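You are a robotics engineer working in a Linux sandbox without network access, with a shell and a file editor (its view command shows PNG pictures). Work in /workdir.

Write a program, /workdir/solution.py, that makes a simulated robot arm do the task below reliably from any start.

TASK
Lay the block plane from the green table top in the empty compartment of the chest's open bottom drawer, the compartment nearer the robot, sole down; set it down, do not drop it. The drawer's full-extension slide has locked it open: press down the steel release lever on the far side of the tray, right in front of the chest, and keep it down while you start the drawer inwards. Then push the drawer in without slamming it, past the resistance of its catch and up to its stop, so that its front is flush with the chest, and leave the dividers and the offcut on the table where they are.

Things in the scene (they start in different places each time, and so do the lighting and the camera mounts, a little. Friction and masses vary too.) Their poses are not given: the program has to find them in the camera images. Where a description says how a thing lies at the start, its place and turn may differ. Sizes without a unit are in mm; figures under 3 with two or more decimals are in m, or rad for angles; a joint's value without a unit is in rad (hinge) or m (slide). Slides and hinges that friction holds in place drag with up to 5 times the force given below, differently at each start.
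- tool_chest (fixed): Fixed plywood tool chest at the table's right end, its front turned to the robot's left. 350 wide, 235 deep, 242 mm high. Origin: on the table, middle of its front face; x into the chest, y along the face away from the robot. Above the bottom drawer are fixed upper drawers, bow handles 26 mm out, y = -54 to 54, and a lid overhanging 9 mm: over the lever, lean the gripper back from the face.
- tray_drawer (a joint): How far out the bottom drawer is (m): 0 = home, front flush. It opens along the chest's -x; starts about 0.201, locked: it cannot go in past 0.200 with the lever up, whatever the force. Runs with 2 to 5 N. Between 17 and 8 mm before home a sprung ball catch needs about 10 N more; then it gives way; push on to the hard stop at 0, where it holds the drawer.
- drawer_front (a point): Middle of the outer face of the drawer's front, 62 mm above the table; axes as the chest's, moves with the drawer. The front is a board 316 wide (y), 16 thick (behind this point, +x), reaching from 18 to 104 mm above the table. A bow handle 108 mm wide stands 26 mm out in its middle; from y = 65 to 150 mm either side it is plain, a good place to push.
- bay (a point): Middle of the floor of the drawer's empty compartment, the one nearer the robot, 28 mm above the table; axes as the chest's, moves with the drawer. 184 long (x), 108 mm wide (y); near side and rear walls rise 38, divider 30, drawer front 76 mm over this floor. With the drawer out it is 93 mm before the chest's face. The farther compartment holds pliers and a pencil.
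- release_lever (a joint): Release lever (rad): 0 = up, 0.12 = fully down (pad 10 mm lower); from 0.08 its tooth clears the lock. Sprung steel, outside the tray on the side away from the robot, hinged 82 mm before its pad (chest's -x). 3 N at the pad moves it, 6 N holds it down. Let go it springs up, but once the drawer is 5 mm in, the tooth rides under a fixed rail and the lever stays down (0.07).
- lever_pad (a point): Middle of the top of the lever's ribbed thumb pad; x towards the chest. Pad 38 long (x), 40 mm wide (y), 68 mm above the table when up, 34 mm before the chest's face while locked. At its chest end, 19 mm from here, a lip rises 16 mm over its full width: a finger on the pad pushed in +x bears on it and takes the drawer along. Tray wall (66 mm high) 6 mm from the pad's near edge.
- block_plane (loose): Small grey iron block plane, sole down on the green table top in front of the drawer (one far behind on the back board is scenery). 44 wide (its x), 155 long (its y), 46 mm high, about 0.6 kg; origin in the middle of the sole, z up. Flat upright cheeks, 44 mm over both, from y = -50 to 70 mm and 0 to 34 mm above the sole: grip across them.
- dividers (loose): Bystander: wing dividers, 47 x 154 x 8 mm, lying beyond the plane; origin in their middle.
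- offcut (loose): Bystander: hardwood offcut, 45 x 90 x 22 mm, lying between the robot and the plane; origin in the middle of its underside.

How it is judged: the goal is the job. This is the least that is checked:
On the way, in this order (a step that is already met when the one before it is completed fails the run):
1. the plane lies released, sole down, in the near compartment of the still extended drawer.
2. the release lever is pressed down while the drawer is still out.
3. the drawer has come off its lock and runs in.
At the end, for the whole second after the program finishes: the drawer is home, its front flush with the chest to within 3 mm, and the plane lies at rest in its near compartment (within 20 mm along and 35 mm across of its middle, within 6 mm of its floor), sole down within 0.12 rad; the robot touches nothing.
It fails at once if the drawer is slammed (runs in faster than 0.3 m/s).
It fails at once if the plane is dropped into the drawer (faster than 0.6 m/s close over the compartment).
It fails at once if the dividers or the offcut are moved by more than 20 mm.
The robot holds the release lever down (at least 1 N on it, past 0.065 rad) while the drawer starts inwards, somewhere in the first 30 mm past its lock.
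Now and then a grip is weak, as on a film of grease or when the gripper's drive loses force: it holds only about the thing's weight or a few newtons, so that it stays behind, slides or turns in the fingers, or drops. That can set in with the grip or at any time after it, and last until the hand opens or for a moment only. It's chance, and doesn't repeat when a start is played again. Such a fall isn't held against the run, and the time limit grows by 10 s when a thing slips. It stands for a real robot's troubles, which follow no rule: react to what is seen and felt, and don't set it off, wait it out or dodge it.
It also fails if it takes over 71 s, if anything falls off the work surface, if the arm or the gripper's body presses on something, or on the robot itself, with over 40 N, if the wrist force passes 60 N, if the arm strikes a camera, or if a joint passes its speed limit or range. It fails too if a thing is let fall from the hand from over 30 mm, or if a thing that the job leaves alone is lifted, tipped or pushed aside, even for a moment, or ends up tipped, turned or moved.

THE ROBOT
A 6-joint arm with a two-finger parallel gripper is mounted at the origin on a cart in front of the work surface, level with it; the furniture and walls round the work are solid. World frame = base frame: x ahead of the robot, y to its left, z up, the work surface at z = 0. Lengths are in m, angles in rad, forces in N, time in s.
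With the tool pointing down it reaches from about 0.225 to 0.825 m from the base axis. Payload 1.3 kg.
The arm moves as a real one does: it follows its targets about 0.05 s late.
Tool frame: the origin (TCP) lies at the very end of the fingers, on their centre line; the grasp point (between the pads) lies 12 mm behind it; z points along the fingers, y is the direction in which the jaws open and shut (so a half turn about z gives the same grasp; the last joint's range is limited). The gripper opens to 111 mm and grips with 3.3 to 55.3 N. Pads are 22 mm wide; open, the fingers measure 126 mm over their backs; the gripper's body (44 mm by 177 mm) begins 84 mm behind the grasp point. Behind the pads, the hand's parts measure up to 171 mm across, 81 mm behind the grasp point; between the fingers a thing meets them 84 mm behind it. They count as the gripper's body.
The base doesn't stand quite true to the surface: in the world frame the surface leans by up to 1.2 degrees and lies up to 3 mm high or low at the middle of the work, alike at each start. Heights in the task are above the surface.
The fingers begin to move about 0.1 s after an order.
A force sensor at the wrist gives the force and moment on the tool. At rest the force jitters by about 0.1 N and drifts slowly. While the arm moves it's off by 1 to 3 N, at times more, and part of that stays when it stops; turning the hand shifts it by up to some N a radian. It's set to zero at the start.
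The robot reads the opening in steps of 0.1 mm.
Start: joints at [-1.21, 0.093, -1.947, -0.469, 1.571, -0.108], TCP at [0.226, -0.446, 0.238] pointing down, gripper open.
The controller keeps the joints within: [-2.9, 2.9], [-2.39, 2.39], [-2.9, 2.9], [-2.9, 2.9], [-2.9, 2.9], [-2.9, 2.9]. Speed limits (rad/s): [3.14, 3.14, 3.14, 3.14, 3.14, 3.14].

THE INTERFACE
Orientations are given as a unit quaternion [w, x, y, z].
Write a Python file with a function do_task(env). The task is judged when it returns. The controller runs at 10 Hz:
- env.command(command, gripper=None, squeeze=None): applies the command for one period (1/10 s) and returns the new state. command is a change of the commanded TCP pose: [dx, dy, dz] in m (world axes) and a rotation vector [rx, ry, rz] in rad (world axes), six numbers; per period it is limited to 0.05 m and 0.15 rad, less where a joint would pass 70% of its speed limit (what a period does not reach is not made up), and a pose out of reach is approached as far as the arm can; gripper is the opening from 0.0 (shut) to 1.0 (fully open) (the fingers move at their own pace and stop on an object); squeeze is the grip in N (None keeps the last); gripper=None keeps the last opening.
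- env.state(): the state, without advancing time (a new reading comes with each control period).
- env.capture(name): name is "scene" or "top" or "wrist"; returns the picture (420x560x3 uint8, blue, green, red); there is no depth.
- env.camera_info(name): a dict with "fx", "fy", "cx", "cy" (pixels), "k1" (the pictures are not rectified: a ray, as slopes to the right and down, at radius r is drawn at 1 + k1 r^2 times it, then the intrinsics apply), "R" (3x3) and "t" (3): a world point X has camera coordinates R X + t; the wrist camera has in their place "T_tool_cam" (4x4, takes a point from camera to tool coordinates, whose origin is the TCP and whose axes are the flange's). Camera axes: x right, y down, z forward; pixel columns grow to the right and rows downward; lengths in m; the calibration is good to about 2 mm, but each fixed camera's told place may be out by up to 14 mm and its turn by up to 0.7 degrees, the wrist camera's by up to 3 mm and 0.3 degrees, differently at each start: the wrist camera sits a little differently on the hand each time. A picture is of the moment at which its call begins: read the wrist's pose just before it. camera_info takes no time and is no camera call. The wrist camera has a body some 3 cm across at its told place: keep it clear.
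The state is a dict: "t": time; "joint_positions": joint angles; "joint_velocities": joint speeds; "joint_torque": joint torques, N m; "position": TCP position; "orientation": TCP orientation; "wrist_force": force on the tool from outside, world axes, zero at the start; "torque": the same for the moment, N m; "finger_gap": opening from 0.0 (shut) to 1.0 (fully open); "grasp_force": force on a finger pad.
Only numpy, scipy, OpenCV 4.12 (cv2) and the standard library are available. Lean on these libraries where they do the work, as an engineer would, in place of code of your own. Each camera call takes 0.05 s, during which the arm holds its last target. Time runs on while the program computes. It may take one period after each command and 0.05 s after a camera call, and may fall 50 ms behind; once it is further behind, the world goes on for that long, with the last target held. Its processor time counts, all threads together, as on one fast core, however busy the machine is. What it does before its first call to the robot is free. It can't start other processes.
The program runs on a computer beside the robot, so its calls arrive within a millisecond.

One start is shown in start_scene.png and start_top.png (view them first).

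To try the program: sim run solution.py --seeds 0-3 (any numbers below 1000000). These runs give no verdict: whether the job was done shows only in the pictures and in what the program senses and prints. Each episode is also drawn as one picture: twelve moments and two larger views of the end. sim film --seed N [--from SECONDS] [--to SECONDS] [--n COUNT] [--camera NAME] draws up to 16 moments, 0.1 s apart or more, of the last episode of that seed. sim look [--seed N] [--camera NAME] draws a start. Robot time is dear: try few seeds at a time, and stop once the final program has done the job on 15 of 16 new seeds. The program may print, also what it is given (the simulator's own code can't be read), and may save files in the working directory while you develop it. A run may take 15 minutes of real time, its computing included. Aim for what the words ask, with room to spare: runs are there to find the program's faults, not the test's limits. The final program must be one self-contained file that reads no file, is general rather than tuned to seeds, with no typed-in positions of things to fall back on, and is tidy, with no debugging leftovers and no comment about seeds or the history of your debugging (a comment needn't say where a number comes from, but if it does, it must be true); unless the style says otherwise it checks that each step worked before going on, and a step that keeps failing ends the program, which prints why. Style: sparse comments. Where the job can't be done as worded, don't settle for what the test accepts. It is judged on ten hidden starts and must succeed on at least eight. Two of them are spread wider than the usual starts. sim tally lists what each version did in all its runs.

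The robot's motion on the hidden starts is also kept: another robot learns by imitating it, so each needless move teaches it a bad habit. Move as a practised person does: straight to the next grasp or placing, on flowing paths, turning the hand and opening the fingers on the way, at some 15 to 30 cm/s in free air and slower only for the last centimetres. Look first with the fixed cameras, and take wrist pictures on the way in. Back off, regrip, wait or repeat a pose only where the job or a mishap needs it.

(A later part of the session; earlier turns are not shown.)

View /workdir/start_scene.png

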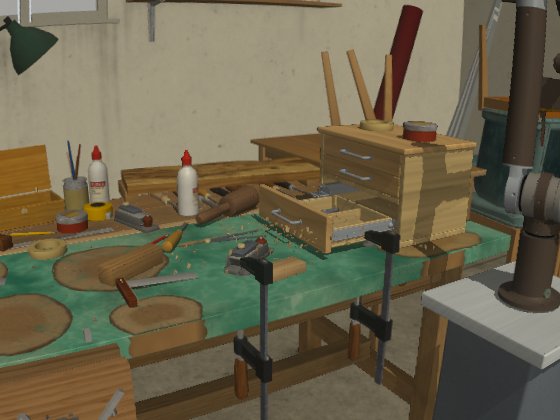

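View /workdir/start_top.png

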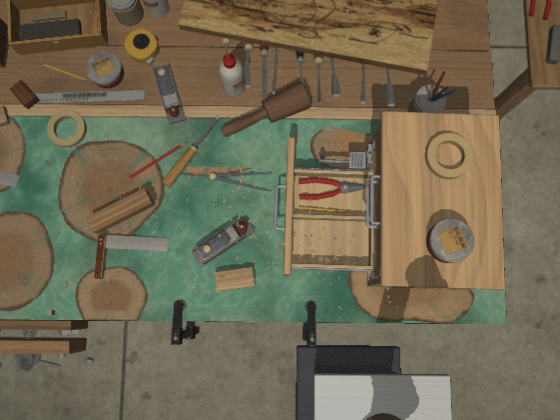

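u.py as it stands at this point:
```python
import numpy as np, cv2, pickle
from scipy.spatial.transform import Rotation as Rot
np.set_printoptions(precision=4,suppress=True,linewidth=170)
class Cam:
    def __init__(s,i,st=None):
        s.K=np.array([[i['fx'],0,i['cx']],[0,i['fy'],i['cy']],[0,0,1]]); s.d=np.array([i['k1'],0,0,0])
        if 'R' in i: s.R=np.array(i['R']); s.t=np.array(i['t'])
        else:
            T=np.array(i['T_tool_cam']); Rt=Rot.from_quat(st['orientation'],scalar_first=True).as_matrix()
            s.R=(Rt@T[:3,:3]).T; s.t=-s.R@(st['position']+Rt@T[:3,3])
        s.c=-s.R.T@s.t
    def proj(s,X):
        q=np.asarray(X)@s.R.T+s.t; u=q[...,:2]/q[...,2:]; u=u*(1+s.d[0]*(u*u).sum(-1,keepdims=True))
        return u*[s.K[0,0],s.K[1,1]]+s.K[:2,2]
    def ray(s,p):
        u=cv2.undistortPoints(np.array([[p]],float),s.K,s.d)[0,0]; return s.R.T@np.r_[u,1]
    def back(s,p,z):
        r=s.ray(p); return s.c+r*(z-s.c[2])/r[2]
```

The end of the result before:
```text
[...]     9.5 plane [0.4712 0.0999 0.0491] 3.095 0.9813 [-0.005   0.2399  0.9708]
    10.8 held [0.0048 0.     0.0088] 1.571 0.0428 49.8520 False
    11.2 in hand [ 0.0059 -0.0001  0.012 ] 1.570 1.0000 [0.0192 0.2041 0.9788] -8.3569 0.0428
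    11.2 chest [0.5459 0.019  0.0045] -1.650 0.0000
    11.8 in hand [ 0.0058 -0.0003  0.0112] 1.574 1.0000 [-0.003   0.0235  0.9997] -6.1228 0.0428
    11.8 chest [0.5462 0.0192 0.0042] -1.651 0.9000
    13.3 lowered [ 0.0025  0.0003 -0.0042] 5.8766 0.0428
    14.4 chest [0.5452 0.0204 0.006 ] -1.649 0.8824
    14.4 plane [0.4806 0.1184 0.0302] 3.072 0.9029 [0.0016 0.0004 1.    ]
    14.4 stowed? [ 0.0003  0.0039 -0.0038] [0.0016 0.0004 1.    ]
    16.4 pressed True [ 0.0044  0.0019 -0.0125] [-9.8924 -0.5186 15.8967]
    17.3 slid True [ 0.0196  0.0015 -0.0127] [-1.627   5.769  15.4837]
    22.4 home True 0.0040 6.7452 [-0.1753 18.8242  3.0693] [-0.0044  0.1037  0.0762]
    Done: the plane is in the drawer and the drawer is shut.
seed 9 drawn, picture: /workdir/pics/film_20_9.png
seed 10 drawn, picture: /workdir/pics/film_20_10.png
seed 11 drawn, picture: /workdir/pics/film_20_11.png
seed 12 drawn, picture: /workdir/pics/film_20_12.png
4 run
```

```bash
cd /workdir; cat > clr.py <<'E'
from u import *
def boxd(p,lo,hi): return np.linalg.norm(np.maximum(0,np.maximum(np.array(lo)-p,p-np.array(hi))),axis=-1)
def clear(cx,cy,yaw,t,lean):
    Rc=Rot.from_euler('z',yaw).as_matrix();o=np.r_[cx,cy,0]
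    R=Rot.from_euler('ZYX',[yaw+np.pi,lean,np.pi]).as_matrix();w=Rc@t+o-.2239*R[:,2]
    q1=np.arctan2(w[1],w[0])-np.arcsin(.0537/np.hypot(*w[:2]));n=np.r_[-np.sin(q1),np.cos(q1),0]
    a=np.cross(R[:,2],n);a/=np.linalg.norm(a);a*=np.sign(a[:2]@w[:2]);j4=w-.1582*a
    e=np.r_[np.cos(q1),np.sin(q1),0];r,z=j4@e,j4[2]-.2061;d=np.hypot(r,z)
    ang=np.arctan2(z,r)+np.arccos((.4106**2+d*d-.3373**2)/(2*.4106*d));el=e*.4106*np.cos(ang)+[0,0,.2061+.4106*np.sin(ang)]
    th=np.linspace(0,6.28,24)[:,None];ring=.03*(np.cos(th)*e+np.sin(th)*[0,0,1])
    H=np.vstack([j4-n*s+ring for s in np.linspace(-.015,.098,14)])
    f=lambda P:min(boxd((P-o)@Rc,(-.009,-.181,0),(.24,.181,.245)).min(),boxd((P-o)@Rc,(-.026,-.054,.14),(0,.054,.21)).min())
    return min(f(H),f(np.linspace(j4,w,12))-.028,f(np.linspace(j4-.045*n,el,30))-.025)
print('seed11',clear(.52,.105,-1.685,np.r_[-.097,-.076,.04],0),'seed0',clear(.507,.008,-1.685,np.r_[-.097,-.076,.046],0),'seed4',clear(.547,.043,-1.671,np.r_[-.088,-.076,.037],0))
for name,t,ls in (('bay',(-.097,-.076,.036),(0,.1,.15,.2,.25,.3,.35)),('bayhi',(-.097,-.083,.045),(0,.1,.15,.2,.25,.3)),('lever',(-.012,.119,.064),(.42,.5,.58)),('push',(-.008,.105,.074),(.65,.75,.85))):
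  for l in ls:
    print(name,l,[round(1e3*min(clear(cx,cy,np.radians(y),np.array(t),l) for cx in (.47,.55,.62))) for cy in (-.08,.03,.14) for y in (-104,-97,-90,-83,-76)])
E
python3 clr.py
```

View /workdir/pics/film_20_11.png

```text
seed11 0.0 seed0 0.005546245329931979 seed4 0.00023799967387186372
bay 0 [5, 18, 31, 47, 61, -2, 0, 8, 21, 35, -12, -9, 0, 0, 10]
bay 0.1 [2, 15, 32, 53, 74, 0, 0, 2, 16, 35, -2, -2, 0, 0, 5]
bay 0.15 [1, 14, 35, 57, 80, 0, 0, 3, 16, 37, 0, 0, 0, 0, 3]
bay 0.2 [0, 18, 39, 62, 85, 0, 0, 0, 19, 41, 0, 0, 0, 0, 4]
bay 0.25 [5, 24, 44, 67, 91, 0, 0, 7, 25, 46, 2, 0, 0, 0, 11]
bay 0.3 [12, 31, 50, 72, 97, 0, 0, 13, 32, 51, 4, 0, 0, 0, 18]
bay 0.35 [19, 38, 56, 77, 102, 1, 1, 20, 39, 57, 6, 1, 0, 5, 25]
bayhi 0 [14, 28, 41, 55, 63, 0, 2, 17, 31, 44, -3, 0, 0, 5, 19]
bayhi 0.1 [12, 24, 40, 60, 81, 0, 2, 13, 26, 43, 2, 0, 0, 5, 15]
bayhi 0.15 [10, 23, 42, 63, 85, 2, 4, 11, 24, 44, 5, 3, 2, 4, 14]
bayhi 0.2 [8, 24, 45, 68, 90, 4, 3, 9, 25, 47, 9, 5, 4, 5, 12]
bayhi 0.25 [9, 27, 49, 72, 96, 6, 5, 11, 29, 50, 11, 7, 4, 4, 14]
bayhi 0.3 [14, 33, 53, 76, 101, 7, 6, 15, 34, 55, 14, 9, 5, 5, 20]
lever 0.42 [4, 0, 2, 16, 23, 15, 8, 1, 0, 5, 24, 17, 11, 4, 0]
lever 0.5 [0, 0, 15, 18, 30, 13, 5, 0, 1, 16, 23, 16, 8, 0, 0]
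lever 0.58 [0, 10, 16, 26, 39, 11, 1, 0, 12, 16, 22, 14, 5, 0, 0]
push 0.65 [5, 16, 22, 32, 46, 18, 8, 6, 18, 22, 32, 22, 12, 5, 8]
push 0.75 [16, 24, 30, 44, 58, 15, 12, 17, 24, 31, 29, 19, 12, 12, 19]
push 0.85 [27, 29, 40, 56, 69, 21, 21, 28, 29, 41, 29, 22, 21, 22, 28]
```

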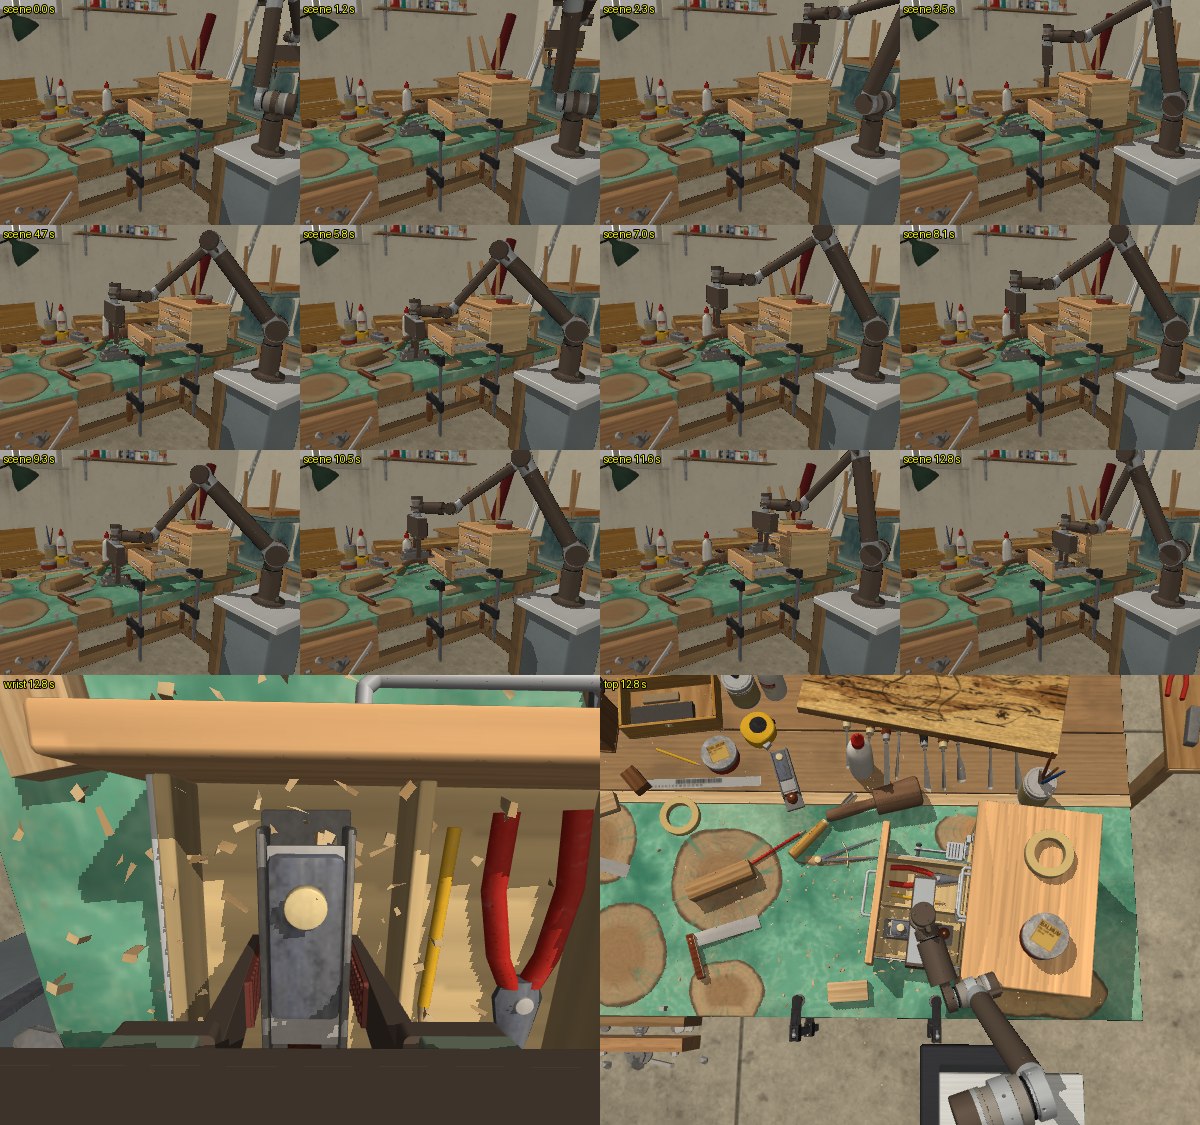

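```bash
cd /workdir; python3 - <<'E'
s=open('clr.py').read();s=s[:s.index("print('seed11'")].replace("t,lean):","t,lean,dy=0,roll=0):").replace("[yaw+np.pi,lean,np.pi]","[yaw+np.pi+dy,lean,np.pi+roll]").replace("ring=.03","ring=.028").replace(".245",".243")
exec(s)
def body(t,lean,dy):
    R=Rot.from_euler('ZYX',[np.pi+dy,lean,np.pi]).as_matrix();g=np.mgrid[-.022:.023:.011,-.089:.09:.004,-.19:-.092:.004].reshape(3,-1).T;P=g@R.T+t
    return [round(1e3*boxd(P,*b).min()) for b in (((0,-.176,0),(.24,.176,.243)),((-.026,-.054,.14),(0,.054,.21)))]
for name,t,ls in (('bay',(-.097,-.081,.046),((0,0,0),(0,0,.06),(0,0,.09),(0,0,.11))),('lever',(-.012,.119,.064),((.5,0,0),(.5,-.3,0),(.43,-.3,0),(.5,-.4,0),(.43,-.4,0))),('push',(-.008,.105,.074),((.75,-.25,0),(.65,-.25,0),(.75,-.4,0)))):
  for l in ls:
    print(name,l,[round(1e3*min(clear(cx,cy,np.radians(y),np.array(t),*l) for cx in (.47,.55,.62))) for cy in (-.08,.03,.14) for y in (-104,-97,-90,-83,-76)],body(t,*l[:2]))
for t,l in (((-.23,.105,.135),(.75,-.25)),((-.23,.105,.074),(.75,-.25)),((-.23,.105,.074),(.75,0)),((-.23,.09,.074),(.55,0)),((-.008,.09,.074),(.75,-.25)),((-.04,.119,.1),(.5,-.4))):
  o=[]
  for cx,cy,y in ((.56,0,-90),(.58,.06,-97),(.6,.12,-100),(.63,.14,-104)):
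    yaw=np.radians(y);Rc=Rot.from_euler('z',yaw).as_matrix();R=Rot.from_euler('ZYX',[yaw+np.pi+l[1],l[0],np.pi]).as_matrix();w=Rc@t+[cx,cy,0]-.2239*R[:,2]
    q1=np.arctan2(w[1],w[0])-np.arcsin(.0537/np.hypot(*w[:2]));n=np.r_[-np.sin(q1),np.cos(q1),0];a=np.cross(R[:,2],n);a/=np.linalg.norm(a);a*=np.sign(a[:2]@w[:2]);j4=w-.1582*a
    o.append(round(np.linalg.norm(j4-.0537*n-[0,0,.2061]),3))
  print(t,l,np.array(o),'max .748')
E
```

```text
bay (0, 0, 0) [17, 30, 42, 56, 64, 0, 6, 19, 33, 46, 0, 0, 0, 8, 21] [75, 49]
bay (0, 0, 0.06) [14, 24, 34, 48, 64, 7, 8, 16, 26, 37, 5, 7, 7, 10, 18] [75, 49]
bay (0, 0, 0.09) [15, 23, 31, 44, 62, 11, 12, 16, 24, 34, 8, 10, 11, 12, 17] [75, 49]
bay (0, 0, 0.11) [16, 22, 30, 42, 60, 13, 14, 17, 24, 32, 10, 13, 14, 14, 18] [75, 49]
lever (0.5, 0, 0) [4, 0, 15, 19, 31, 17, 9, 1, 1, 17, 27, 20, 12, 4, 0] [38, 12]
lever (0.5, -0.3, 0) [26, 20, 17, 27, 40, 37, 31, 24, 17, 18, 44, 39, 33, 27, 19] [20, 32]
lever (0.43, -0.3, 0) [26, 21, 14, 19, 32, 36, 30, 24, 18, 14, 43, 38, 33, 27, 21] [14, 25]
lever (0.5, -0.4, 0) [33, 26, 22, 27, 39, 42, 37, 30, 24, 22, 49, 44, 39, 33, 26] [15, 38]
lever (0.43, -0.4, 0) [32, 27, 21, 21, 31, 41, 36, 30, 24, 19, 46, 43, 38, 33, 27] [8, 32]
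push (0.75, -0.25, 0) [34, 35, 44, 49, 58, 42, 36, 34, 36, 45, 51, 45, 38, 34, 34] [38, 43]
push (0.65, -0.25, 0) [31, 27, 33, 45, 50, 43, 35, 28, 27, 34, 53, 46, 39, 30, 27] [30, 35]
push (0.75, -0.4, 0) [43, 42, 45, 53, 60, 51, 46, 42, 42, 45, 59, 54, 48, 43, 42] [28, 51]
(-0.23, 0.105, 0.135) (0.75, -0.25) [0.682 0.763 0.823 0.874] max .748
(-0.23, 0.105, 0.074) (0.75, -0.25) [0.669 0.751 0.812 0.863] max .748
(-0.23, 0.105, 0.074) (0.75, 0) [0.626 0.712 0.776 0.829] max .748
(-0.23, 0.09, 0.074) (0.55, 0) [0.589 0.67  0.731 0.782] max .748
(-0.008, 0.09, 0.074) (0.75, -0.25) [0.561 0.618 0.665 0.708] max .748
(-0.04, 0.119, 0.1) (0.5, -0.4) [0.594 0.642 0.682 0.721] max .748
```

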